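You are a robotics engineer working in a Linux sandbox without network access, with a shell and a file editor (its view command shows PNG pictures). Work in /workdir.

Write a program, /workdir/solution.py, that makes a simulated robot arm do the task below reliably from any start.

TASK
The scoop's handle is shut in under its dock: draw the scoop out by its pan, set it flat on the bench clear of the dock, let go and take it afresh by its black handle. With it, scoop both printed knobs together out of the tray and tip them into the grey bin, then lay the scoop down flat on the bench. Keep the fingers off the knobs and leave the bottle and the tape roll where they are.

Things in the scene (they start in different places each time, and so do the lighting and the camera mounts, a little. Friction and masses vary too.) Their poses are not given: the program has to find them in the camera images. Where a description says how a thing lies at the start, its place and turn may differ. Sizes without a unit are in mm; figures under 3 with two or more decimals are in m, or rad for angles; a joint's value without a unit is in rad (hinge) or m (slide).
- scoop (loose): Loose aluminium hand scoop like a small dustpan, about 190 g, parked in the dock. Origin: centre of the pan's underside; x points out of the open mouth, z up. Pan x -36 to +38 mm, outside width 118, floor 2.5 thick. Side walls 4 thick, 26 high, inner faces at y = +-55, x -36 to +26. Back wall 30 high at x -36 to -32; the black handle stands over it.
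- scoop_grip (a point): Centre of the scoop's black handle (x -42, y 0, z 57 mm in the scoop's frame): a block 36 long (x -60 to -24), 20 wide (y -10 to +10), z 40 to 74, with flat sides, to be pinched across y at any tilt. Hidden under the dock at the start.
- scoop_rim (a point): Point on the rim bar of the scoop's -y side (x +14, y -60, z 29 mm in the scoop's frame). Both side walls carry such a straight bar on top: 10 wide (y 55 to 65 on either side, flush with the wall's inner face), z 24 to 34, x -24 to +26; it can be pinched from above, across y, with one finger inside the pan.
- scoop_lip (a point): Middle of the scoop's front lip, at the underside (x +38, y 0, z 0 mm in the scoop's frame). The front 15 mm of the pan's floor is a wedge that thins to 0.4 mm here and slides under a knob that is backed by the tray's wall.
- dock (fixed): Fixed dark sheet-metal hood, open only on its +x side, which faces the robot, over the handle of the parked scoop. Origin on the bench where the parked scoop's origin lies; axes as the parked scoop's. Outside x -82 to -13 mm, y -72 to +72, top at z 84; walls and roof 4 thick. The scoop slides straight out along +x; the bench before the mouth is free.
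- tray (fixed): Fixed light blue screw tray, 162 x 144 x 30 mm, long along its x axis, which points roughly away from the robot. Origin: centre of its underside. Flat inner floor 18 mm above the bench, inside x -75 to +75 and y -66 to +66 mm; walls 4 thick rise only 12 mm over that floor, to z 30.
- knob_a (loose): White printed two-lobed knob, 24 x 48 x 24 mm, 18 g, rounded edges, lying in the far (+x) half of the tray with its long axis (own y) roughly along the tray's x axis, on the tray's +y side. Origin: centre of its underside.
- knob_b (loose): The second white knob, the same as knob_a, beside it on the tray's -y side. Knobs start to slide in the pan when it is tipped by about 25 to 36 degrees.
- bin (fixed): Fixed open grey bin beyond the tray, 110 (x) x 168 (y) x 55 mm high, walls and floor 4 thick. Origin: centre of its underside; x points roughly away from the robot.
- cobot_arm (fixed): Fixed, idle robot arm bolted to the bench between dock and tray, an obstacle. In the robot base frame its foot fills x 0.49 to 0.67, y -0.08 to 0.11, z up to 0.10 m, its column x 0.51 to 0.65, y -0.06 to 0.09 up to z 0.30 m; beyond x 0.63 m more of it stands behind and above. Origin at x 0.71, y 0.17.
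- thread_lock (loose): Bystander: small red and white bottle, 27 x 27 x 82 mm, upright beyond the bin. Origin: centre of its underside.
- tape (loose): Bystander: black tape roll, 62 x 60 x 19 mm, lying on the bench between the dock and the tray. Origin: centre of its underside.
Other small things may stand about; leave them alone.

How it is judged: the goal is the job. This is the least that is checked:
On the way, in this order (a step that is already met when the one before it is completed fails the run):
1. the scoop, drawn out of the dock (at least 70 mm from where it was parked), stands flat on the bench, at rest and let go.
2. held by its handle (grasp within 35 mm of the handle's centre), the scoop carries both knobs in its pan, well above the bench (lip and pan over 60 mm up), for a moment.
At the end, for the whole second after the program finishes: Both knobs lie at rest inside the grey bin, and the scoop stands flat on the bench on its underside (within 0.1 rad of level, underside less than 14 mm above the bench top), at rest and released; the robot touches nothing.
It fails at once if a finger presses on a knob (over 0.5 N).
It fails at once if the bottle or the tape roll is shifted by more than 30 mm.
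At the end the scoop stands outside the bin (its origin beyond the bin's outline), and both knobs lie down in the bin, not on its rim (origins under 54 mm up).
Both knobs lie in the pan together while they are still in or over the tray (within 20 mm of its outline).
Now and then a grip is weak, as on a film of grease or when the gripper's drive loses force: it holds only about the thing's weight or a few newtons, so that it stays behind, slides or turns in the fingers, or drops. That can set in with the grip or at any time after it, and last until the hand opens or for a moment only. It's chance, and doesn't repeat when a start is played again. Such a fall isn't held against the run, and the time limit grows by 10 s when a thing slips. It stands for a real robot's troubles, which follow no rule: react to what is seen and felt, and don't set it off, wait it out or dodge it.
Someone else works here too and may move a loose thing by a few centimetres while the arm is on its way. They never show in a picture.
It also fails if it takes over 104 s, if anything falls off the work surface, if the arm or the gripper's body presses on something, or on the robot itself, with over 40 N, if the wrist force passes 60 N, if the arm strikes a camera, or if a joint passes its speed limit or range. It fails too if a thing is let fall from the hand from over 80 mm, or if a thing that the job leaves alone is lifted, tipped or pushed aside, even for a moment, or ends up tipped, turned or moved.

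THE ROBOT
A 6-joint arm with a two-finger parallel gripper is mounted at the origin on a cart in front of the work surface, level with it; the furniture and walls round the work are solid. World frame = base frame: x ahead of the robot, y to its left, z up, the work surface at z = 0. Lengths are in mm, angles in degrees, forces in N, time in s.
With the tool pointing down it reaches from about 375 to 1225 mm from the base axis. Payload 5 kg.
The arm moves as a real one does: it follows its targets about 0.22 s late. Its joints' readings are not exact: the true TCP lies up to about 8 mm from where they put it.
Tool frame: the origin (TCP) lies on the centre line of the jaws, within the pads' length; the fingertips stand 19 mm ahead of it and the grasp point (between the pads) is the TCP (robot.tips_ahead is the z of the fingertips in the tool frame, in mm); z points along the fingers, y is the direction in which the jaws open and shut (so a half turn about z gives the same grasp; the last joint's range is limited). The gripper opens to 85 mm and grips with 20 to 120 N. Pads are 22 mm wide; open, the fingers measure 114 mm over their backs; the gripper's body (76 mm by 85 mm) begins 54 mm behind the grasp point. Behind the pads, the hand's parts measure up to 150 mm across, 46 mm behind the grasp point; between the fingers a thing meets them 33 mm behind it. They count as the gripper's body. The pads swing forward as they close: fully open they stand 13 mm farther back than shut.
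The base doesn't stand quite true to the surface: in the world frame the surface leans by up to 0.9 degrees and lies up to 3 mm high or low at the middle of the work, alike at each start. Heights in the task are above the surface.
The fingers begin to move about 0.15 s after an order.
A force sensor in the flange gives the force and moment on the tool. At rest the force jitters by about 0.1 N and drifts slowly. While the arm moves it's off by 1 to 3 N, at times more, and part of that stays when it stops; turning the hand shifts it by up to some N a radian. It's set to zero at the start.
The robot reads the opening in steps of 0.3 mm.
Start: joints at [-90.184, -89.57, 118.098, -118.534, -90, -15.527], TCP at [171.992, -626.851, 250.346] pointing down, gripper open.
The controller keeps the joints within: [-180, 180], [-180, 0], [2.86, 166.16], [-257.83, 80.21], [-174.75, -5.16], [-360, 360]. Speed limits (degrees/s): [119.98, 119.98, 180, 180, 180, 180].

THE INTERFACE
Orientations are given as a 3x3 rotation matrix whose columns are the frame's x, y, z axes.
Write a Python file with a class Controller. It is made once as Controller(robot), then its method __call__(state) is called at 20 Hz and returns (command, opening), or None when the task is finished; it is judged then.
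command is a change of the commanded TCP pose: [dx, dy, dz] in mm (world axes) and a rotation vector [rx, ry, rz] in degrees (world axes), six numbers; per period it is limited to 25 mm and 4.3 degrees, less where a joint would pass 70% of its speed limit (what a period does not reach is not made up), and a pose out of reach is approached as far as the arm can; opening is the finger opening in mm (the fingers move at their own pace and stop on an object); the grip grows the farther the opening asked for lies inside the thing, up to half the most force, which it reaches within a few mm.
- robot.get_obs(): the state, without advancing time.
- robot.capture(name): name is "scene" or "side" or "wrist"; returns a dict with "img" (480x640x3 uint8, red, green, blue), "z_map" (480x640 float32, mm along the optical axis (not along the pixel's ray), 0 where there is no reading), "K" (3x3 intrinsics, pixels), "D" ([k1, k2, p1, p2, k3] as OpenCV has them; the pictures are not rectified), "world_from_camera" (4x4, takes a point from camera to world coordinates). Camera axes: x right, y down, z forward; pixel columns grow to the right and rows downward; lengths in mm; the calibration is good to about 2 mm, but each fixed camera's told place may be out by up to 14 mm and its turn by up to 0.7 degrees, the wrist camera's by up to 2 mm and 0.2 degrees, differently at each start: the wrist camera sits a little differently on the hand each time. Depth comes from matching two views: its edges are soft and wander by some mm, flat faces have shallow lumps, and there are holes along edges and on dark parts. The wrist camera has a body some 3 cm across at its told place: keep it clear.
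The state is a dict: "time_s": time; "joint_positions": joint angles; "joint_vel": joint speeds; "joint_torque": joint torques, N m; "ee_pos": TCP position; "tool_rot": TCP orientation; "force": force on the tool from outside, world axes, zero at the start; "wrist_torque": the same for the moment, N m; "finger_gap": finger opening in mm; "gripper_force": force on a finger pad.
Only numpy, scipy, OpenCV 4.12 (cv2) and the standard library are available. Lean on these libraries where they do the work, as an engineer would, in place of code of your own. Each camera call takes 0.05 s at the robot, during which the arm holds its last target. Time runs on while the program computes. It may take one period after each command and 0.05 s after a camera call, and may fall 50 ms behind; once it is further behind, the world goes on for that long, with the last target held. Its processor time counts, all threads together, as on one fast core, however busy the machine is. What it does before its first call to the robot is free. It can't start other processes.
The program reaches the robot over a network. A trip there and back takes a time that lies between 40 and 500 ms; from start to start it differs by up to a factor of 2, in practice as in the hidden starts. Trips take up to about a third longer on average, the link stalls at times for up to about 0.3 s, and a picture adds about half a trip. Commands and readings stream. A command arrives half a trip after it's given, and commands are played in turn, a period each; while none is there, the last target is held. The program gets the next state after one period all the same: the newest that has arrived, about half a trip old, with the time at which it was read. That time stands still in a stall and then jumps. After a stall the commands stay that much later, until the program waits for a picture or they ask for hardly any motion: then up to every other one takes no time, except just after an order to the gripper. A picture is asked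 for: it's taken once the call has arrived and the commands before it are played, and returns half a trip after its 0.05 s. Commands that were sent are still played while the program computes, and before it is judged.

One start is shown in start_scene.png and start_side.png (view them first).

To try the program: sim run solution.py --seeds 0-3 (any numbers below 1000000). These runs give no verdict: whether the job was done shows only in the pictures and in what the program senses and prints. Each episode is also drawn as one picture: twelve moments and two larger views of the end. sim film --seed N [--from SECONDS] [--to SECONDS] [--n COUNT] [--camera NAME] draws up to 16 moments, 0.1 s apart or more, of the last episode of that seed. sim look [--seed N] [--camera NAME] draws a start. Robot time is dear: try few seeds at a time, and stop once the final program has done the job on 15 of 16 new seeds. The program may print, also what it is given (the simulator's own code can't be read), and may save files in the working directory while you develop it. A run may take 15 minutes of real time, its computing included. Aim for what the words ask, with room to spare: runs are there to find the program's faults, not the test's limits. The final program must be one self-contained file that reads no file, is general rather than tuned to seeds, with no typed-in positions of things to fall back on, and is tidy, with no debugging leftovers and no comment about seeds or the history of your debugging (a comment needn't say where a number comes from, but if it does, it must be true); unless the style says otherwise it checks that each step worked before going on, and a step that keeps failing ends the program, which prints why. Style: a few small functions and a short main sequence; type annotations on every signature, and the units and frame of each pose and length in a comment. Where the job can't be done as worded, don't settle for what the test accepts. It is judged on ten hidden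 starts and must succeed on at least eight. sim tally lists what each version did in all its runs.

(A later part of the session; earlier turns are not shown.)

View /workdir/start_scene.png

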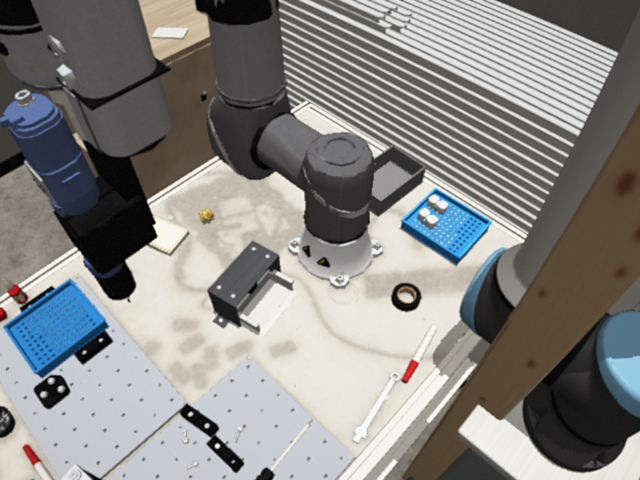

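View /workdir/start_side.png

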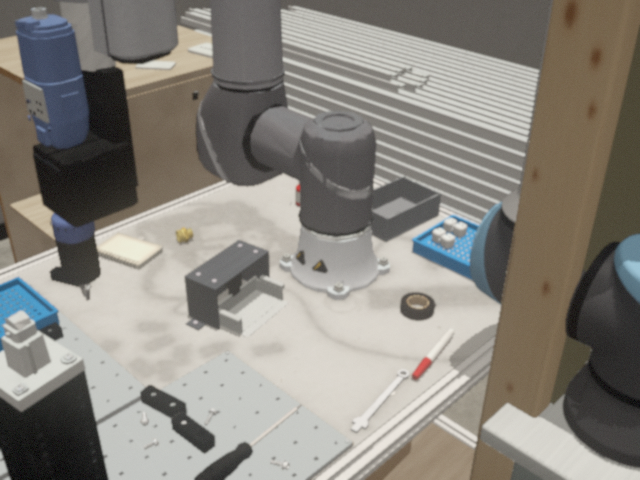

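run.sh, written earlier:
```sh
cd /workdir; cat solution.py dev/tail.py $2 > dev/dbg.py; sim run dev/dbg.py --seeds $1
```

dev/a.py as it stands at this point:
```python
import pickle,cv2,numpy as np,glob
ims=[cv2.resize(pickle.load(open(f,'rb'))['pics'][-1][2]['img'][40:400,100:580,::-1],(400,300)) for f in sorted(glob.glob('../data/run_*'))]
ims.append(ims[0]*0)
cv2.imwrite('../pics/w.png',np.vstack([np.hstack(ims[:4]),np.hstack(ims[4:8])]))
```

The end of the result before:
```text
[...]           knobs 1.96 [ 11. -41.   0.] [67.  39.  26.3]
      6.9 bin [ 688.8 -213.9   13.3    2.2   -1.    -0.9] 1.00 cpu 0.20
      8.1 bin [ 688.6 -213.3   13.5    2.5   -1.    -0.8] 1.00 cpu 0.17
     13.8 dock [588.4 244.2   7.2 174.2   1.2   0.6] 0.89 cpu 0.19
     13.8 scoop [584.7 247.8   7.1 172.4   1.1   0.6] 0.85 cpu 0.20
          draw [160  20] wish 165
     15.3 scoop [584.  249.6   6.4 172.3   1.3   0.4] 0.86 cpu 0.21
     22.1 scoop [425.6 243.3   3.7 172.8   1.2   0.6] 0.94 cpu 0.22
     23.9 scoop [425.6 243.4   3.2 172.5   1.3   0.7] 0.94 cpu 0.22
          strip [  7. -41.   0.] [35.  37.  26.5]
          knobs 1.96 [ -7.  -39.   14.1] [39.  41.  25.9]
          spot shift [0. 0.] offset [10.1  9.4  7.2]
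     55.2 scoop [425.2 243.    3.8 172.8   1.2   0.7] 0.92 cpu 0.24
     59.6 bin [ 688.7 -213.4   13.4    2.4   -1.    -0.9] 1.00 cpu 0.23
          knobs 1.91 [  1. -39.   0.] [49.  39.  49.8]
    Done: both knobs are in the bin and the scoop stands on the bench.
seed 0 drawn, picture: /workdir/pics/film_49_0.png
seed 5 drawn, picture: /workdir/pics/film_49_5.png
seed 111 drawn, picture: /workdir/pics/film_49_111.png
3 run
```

```bash
cd /workdir; (sim run solution.py --seeds 200-207; sim run solution.py --seeds 208-215) | grep -v "drawn\|printed"; python3 - <<'E'
import cv2,glob,numpy as np
for k,r in enumerate((range(200,208),range(208,216))):
    ims=[]
    for s in r:
        im=cv2.imread(glob.glob('pics/film_*_%d.png'%s)[0])[675:];im=cv2.resize(im,(960,360),interpolation=cv2.INTER_AREA);cv2.putText(im,str(s),(5,50),0,1,(0,0,255),2);ims.append(im)
    cv2.imwrite('pics/end%d.png'%k,np.vstack([np.hstack(ims[i:i+2]) for i in range(0,8,2)]))
E
```

View /workdir/pics/end0.png

View /workdir/pics/end1.png

```text
seed 200: ran (57.67 s, 1.05 s of it while the program computed)
  peaks (forces smoothed over 0.04 s; joint_speed as a share of its limit): {'wrist_N': 10.71, 'joint_speed': 0.53}
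    Done: both knobs are in the bin and the scoop stands on the bench.
seed 201: ran (55.67 s, 0.91 s of it while the program computed)
  peaks (forces smoothed over 0.04 s; joint_speed as a share of its limit): {'wrist_N': 15.32, 'joint_speed': 0.56}
    Done: both knobs are in the bin and the scoop stands on the bench.
seed 202: ran (63.18 s, 1.18 s of it while the program computed)
  peaks (forces smoothed over 0.04 s; joint_speed as a share of its limit): {'wrist_N': 7.4, 'joint_speed': 0.57}
    Taking the scoop afresh: the scoop has moved in the fingers.
    The scoop is not in the fingers; looking for it.
    Done: both knobs are in the bin and the scoop stands on the bench.
seed 203: stopped at 18.36 s: the force at the wrist passed 60 N (18.36 s, 0.43 s of it while the program computed)
  peaks (forces smoothed over 0.04 s; joint_speed as a share of its limit): {'wrist_N': 65.91, 'joint_speed': 0.54}
seed 204: stopped at 16.37 s: the force at the wrist passed 60 N (16.37 s, 0.35 s of it while the program computed)
  peaks (forces smoothed over 0.04 s; joint_speed as a share of its limit): {'wrist_N': 60.32, 'joint_speed': 0.56}
seed 205: ran (58.9 s, 0.96 s of it while the program computed)
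  peaks (forces smoothed over 0.04 s; joint_speed as a share of its limit): {'wrist_N': 8.22, 'joint_speed': 0.53}
    Done: both knobs are in the bin and the scoop stands on the bench.
seed 206: ran (57.43 s, 1.1 s of it while the program computed)
  peaks (forces smoothed over 0.04 s; joint_speed as a share of its limit): {'wrist_N': 7.54, 'joint_speed': 0.58}
    Done: both knobs are in the bin and the scoop stands on the bench.
seed 207: ran (55.99 s, 0.97 s of it while the program computed)
  peaks (forces smoothed over 0.04 s; joint_speed as a share of its limit): {'wrist_N': 7.32, 'joint_speed': 0.58}
    Done: both knobs are in the bin and the scoop stands on the bench.
8 run
seed 208: ran (56.45 s, 0.98 s of it while the program computed)
  peaks (forces smoothed over 0.04 s; joint_speed as a share of its limit): {'wrist_N': 8.49, 'joint_speed': 0.54}
    Done: both knobs are in the bin and the scoop stands on the bench.
seed 209: ran (58.27 s, 0.86 s of it while the program computed)
  peaks (forces smoothed over 0.04 s; joint_speed as a share of its limit): {'wrist_N': 6.8, 'joint_speed': 0.55}
    Done: both knobs are in the bin and the scoop stands on the bench.
seed 210: ran (57.09 s, 0.81 s of it while the program computed)
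  peaks (forces smoothed over 0.04 s; joint_speed as a share of its limit): {'wrist_N': 7.4, 'joint_speed': 0.56}
    Done: both knobs are in the bin and the scoop stands on the bench.
seed 211: ran (58.22 s, 0.9 s of it while the program computed)
  peaks (forces smoothed over 0.04 s; joint_speed as a share of its limit): {'wrist_N': 7.39, 'joint_speed': 0.54}
    Done: both knobs are in the bin and the scoop stands on the bench.
seed 212: ran (56.83 s, 0.97 s of it while the program computed)
  peaks (forces smoothed over 0.04 s; joint_speed as a share of its limit): {'wrist_N': 10.42, 'joint_speed': 0.53}
    Done: both knobs are in the bin and the scoop stands on the bench.
seed 213: ran (72.23 s, 1.25 s of it while the program computed)
  peaks (forces smoothed over 0.04 s; joint_speed as a share of its limit): {'wrist_N': 9.0, 'joint_speed': 0.53}
    The scoop stayed behind; drawing it again.
    Taking the scoop afresh: the scoop has moved in the fingers.
    The scoop is not in the fingers; looking for it.
    Done: both knobs are in the bin and the scoop stands on the bench.
seed 214: ran (57.08 s, 0.95 s of it while the program computed)
  peaks (forces smoothed over 0.04 s; joint_speed as a share of its limit): {'wrist_N': 12.65, 'joint_speed': 0.56}
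    Done: both knobs are in the bin and the scoop stands on the bench.
seed 215: ran (59.42 s, 0.92 s of it while the program computed)
  peaks (forces smoothed over 0.04 s; joint_speed as a share of its limit): {'wrist_N': 7.59, 'joint_speed': 0.52}
    Done: both knobs are in the bin and the scoop stands on the bench.
8 run
```

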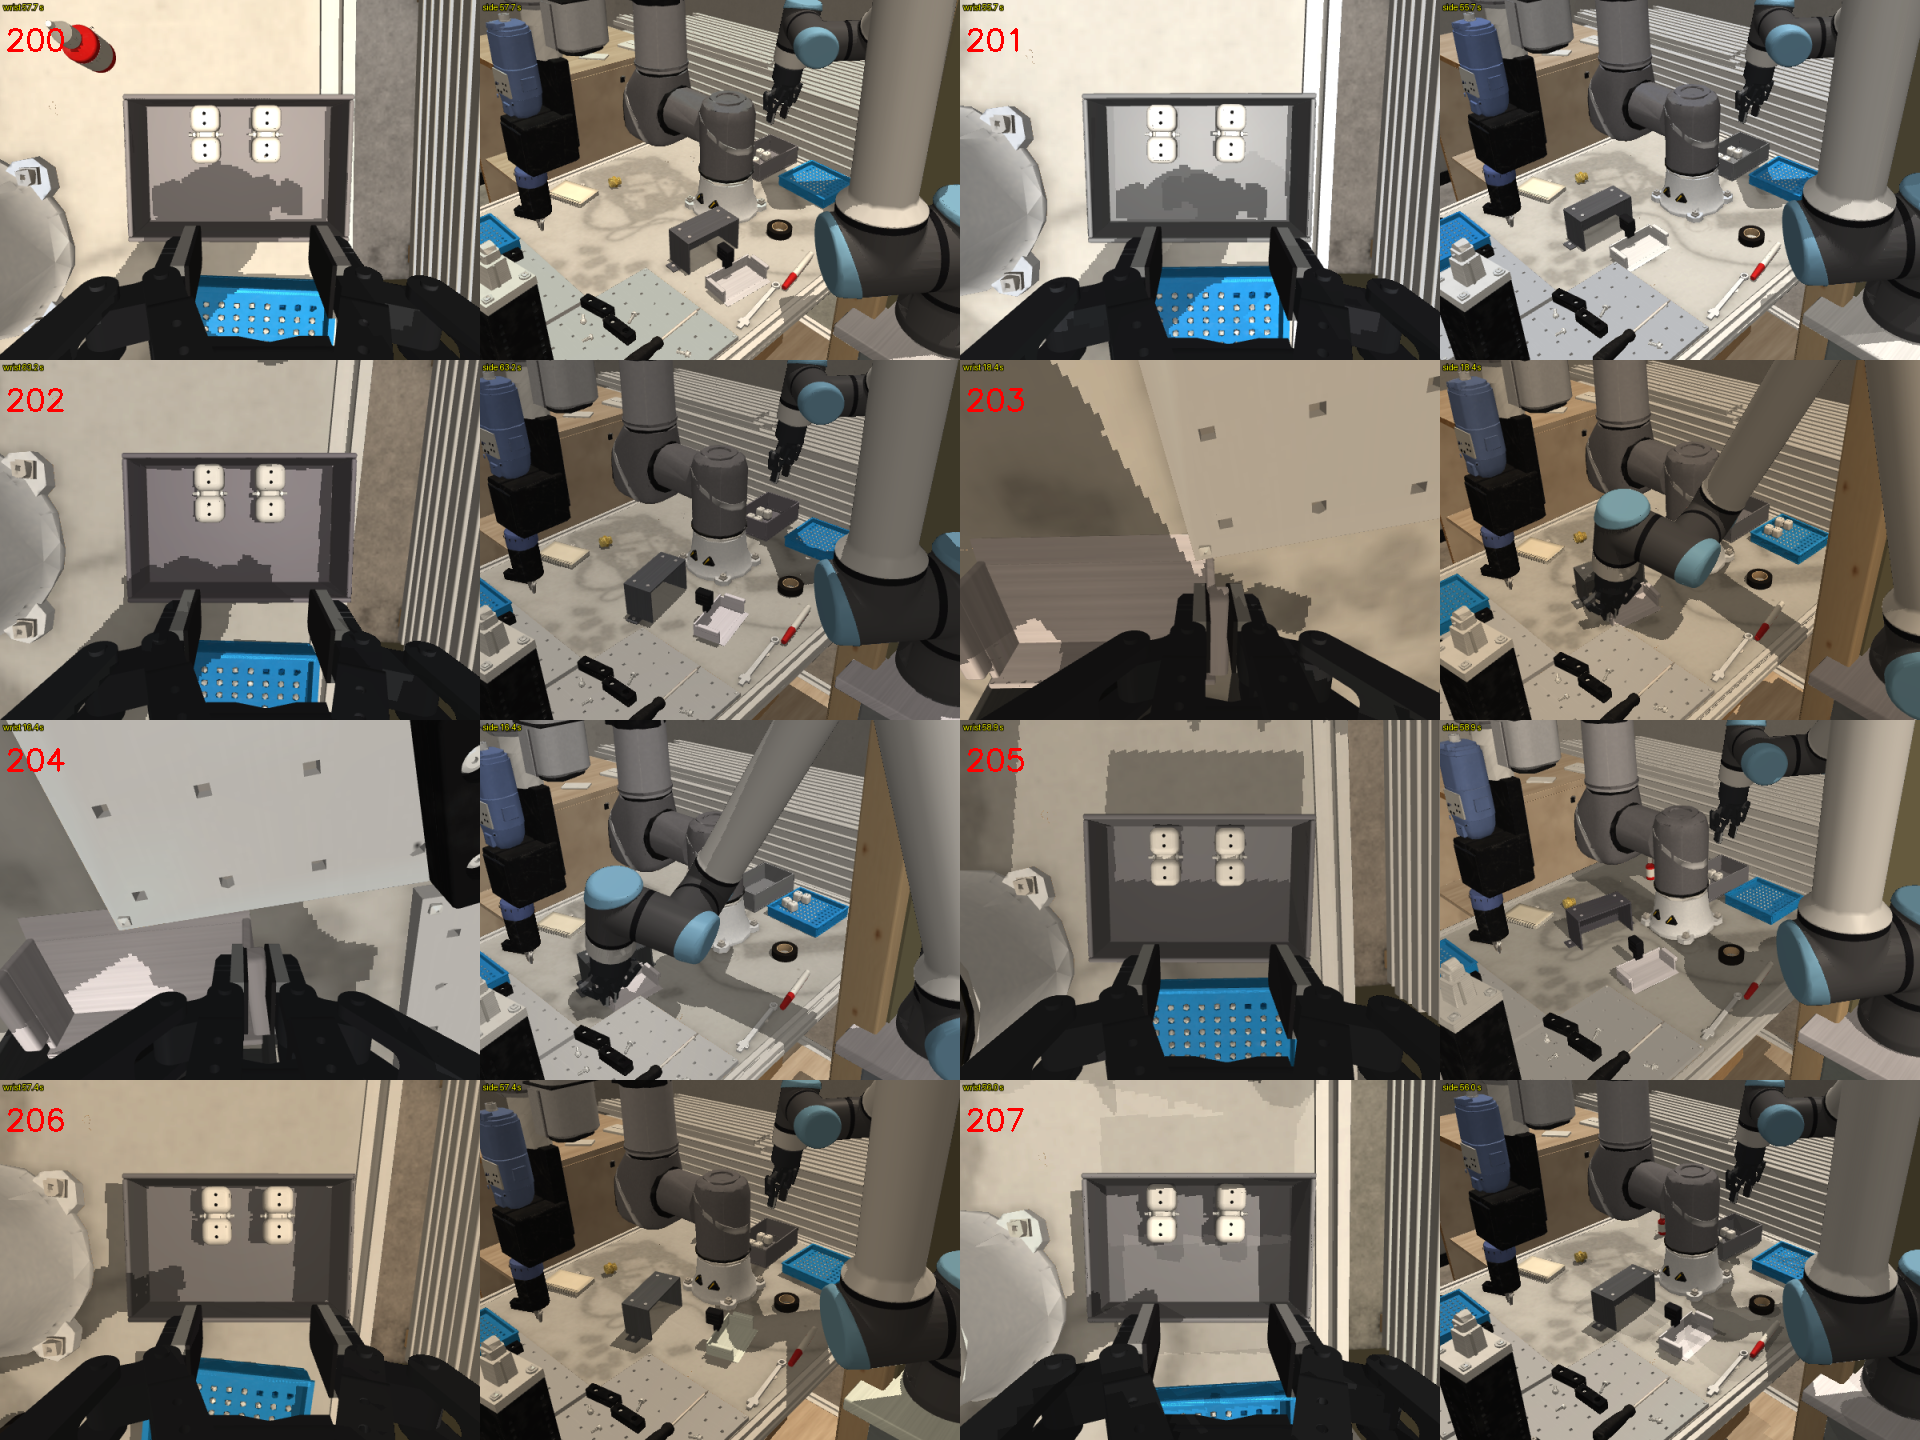

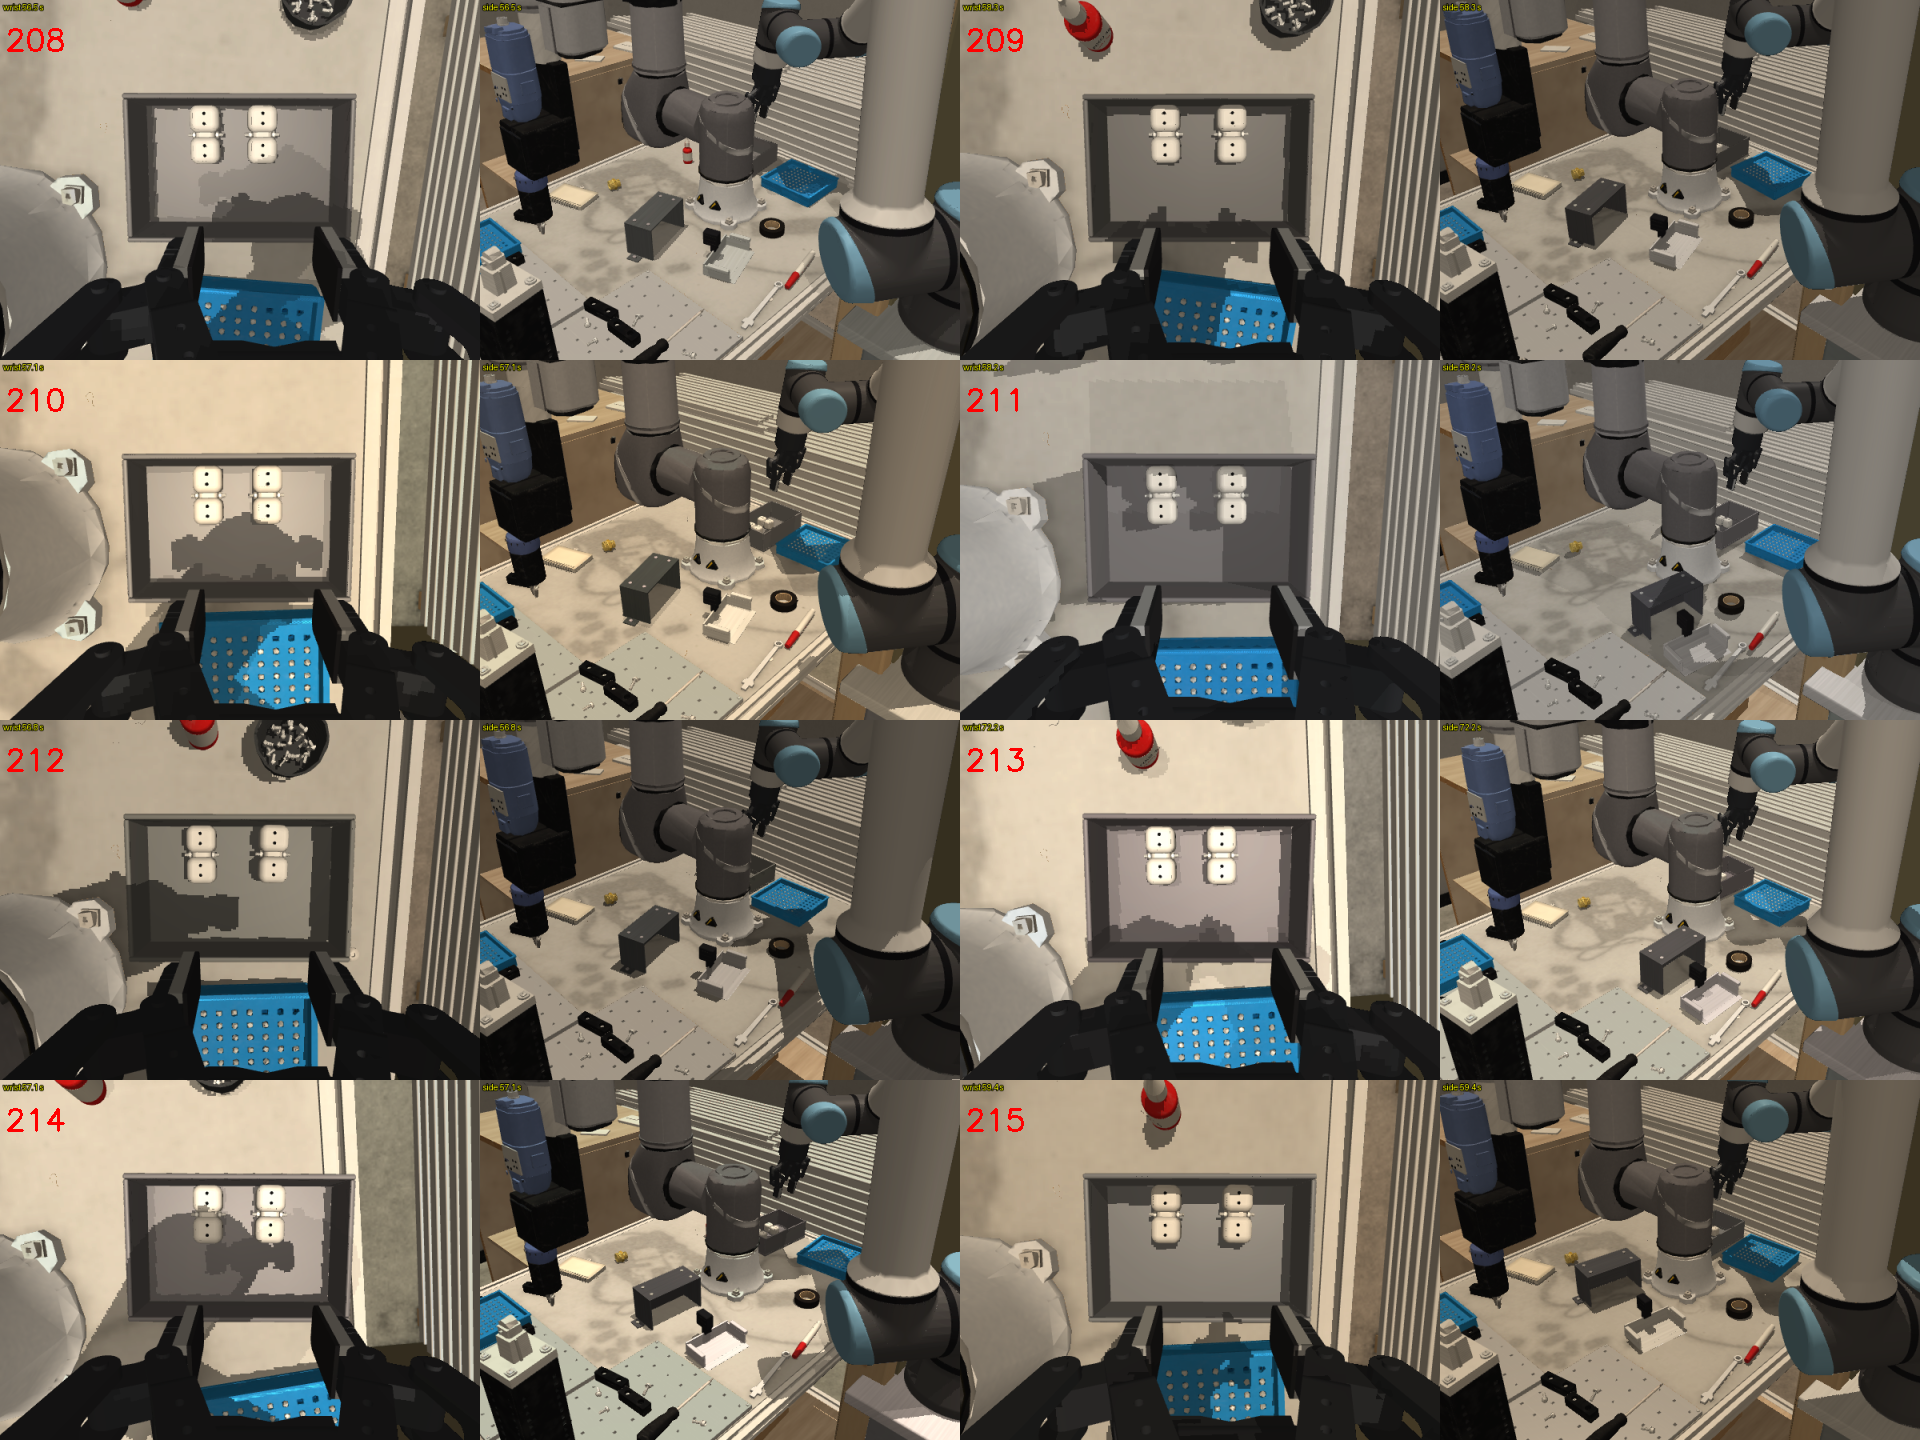

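```bash
cd /workdir; cat > dev/stop.py <<'E'

def draw_out(arm,dock,scoop,target):
    _L['dock']=dock
    raise Failed('survey only')
    yield
E
mv data/run_* /tmp/; sh dev/run.sh 203,204,201 dev/stop.py | grep -v "tray\|bin\|knobs"; cd dev; cat > a.py <<'E'
exec(open('/workdir/solution.py').read())
import pickle,glob
ims=[]
for f in sorted(glob.glob('../data/run_*')):
    L=pickle.load(open(f,'rb'));D=L['dock'];P=np.vstack([cloud(p,1)[0] for t,n,p in L['pics'][-2:]]);q=apply(inv(D),P)
    q=q[(q[:,0]>-100)&(q[:,0]<250)&(abs(q[:,1])<180)&(q[:,2]<100)];q=q[np.argsort(q[:,2])]
    im=np.zeros((700,720,3),np.uint8);im[(500-2*q[:,0]).astype(int).clip(0,699),(360-2*q[:,1]).astype(int).clip(0,719)]=cv2.applyColorMap(np.clip((q[:,2]+3)/25*255,0,255).astype(np.uint8),cv2.COLORMAP_TURBO)[:,0]
    for x in range(-100,250,50): cv2.line(im,(0,500-2*x),(720,500-2*x),(255,255,255));cv2.putText(im,str(x),(0,500-2*x),0,.5,(255,255,255))
    for y in (-59,0,59): cv2.line(im,(360-2*y,0),(360-2*y,700),(255,255,255))
    k=q[(q[:,0]>60)&(q[:,1]<0)&(q[:,2]>5)];print(D[:2,3],heading(D),np.percentile(k[:,2],[10,50,90]));ims.append(im)
cv2.imwrite('../pics/w.png',np.hstack(ims))
E
python3 a.py
```

View /workdir/pics/w.png

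```text
seed 203: ran (15.48 s, 0.37 s of it while the program computed)
  peaks (forces smoothed over 0.04 s; joint_speed as a share of its limit): {'wrist_N': 1.58, 'joint_speed': 0.54}
  printed:
    /workdir/data/run_221957129.pkl
     13.6 dock [583.5 266.2   3.7 165.6   1.2   0.2] 0.96 cpu 0.21
     13.6 scoop [579.6 264.7   3.5 167.5   1.1   0.1] 0.85 cpu 0.20
          draw [80 20] wish 160
    Stopped: survey only.
seed 204: ran (13.87 s, 0.29 s of it while the program computed)
  peaks (forces smoothed over 0.04 s; joint_speed as a share of its limit): {'wrist_N': 1.51, 'joint_speed': 0.56}
  printed:
    /workdir/data/run_221957031.pkl
     12.2 dock [572.4 317.4   5.4 169.4   1.2   0.3] 1.00 cpu 0.16
     12.2 scoop [573.8 319.5   5.5 168.1   1.6   0.1] 0.82 cpu 0.21
          draw [80  5] wish 154
    Stopped: survey only.
seed 201: ran (13.64 s, 0.3 s of it while the program computed)
  peaks (forces smoothed over 0.04 s; joint_speed as a share of its limit): {'wrist_N': 1.55, 'joint_speed': 0.55}
  printed:
    /workdir/data/run_221957041.pkl
     11.9 dock [603.2 269.8   4.3 178.3   1.2   0.3] 0.89 cpu 0.19
     11.9 scoop [603.9 272.9   4.3 176.7   1.3   0.3] 0.82 cpu 0.20
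          draw [80 20] wish 184
    Stopped: survey only.
seed 201 drawn, picture: /workdir/pics/film_68_201.png
seed 203 drawn, picture: /workdir/pics/film_68_203.png
seed 204 drawn, picture: /workdir/pics/film_68_204.png
3 run
[573.75836995 319.54369942] -190.58350286780103 [ 9.30356035 10.48627545 22.90051216]
[603.92581553 272.93194951] -181.70760796156804 [ 9.11961926 10.26775399 11.35846707]
[579.63475544 264.7159333 ] -194.36207216276136 [ 8.85716856 10.06174145 17.44400397]
```

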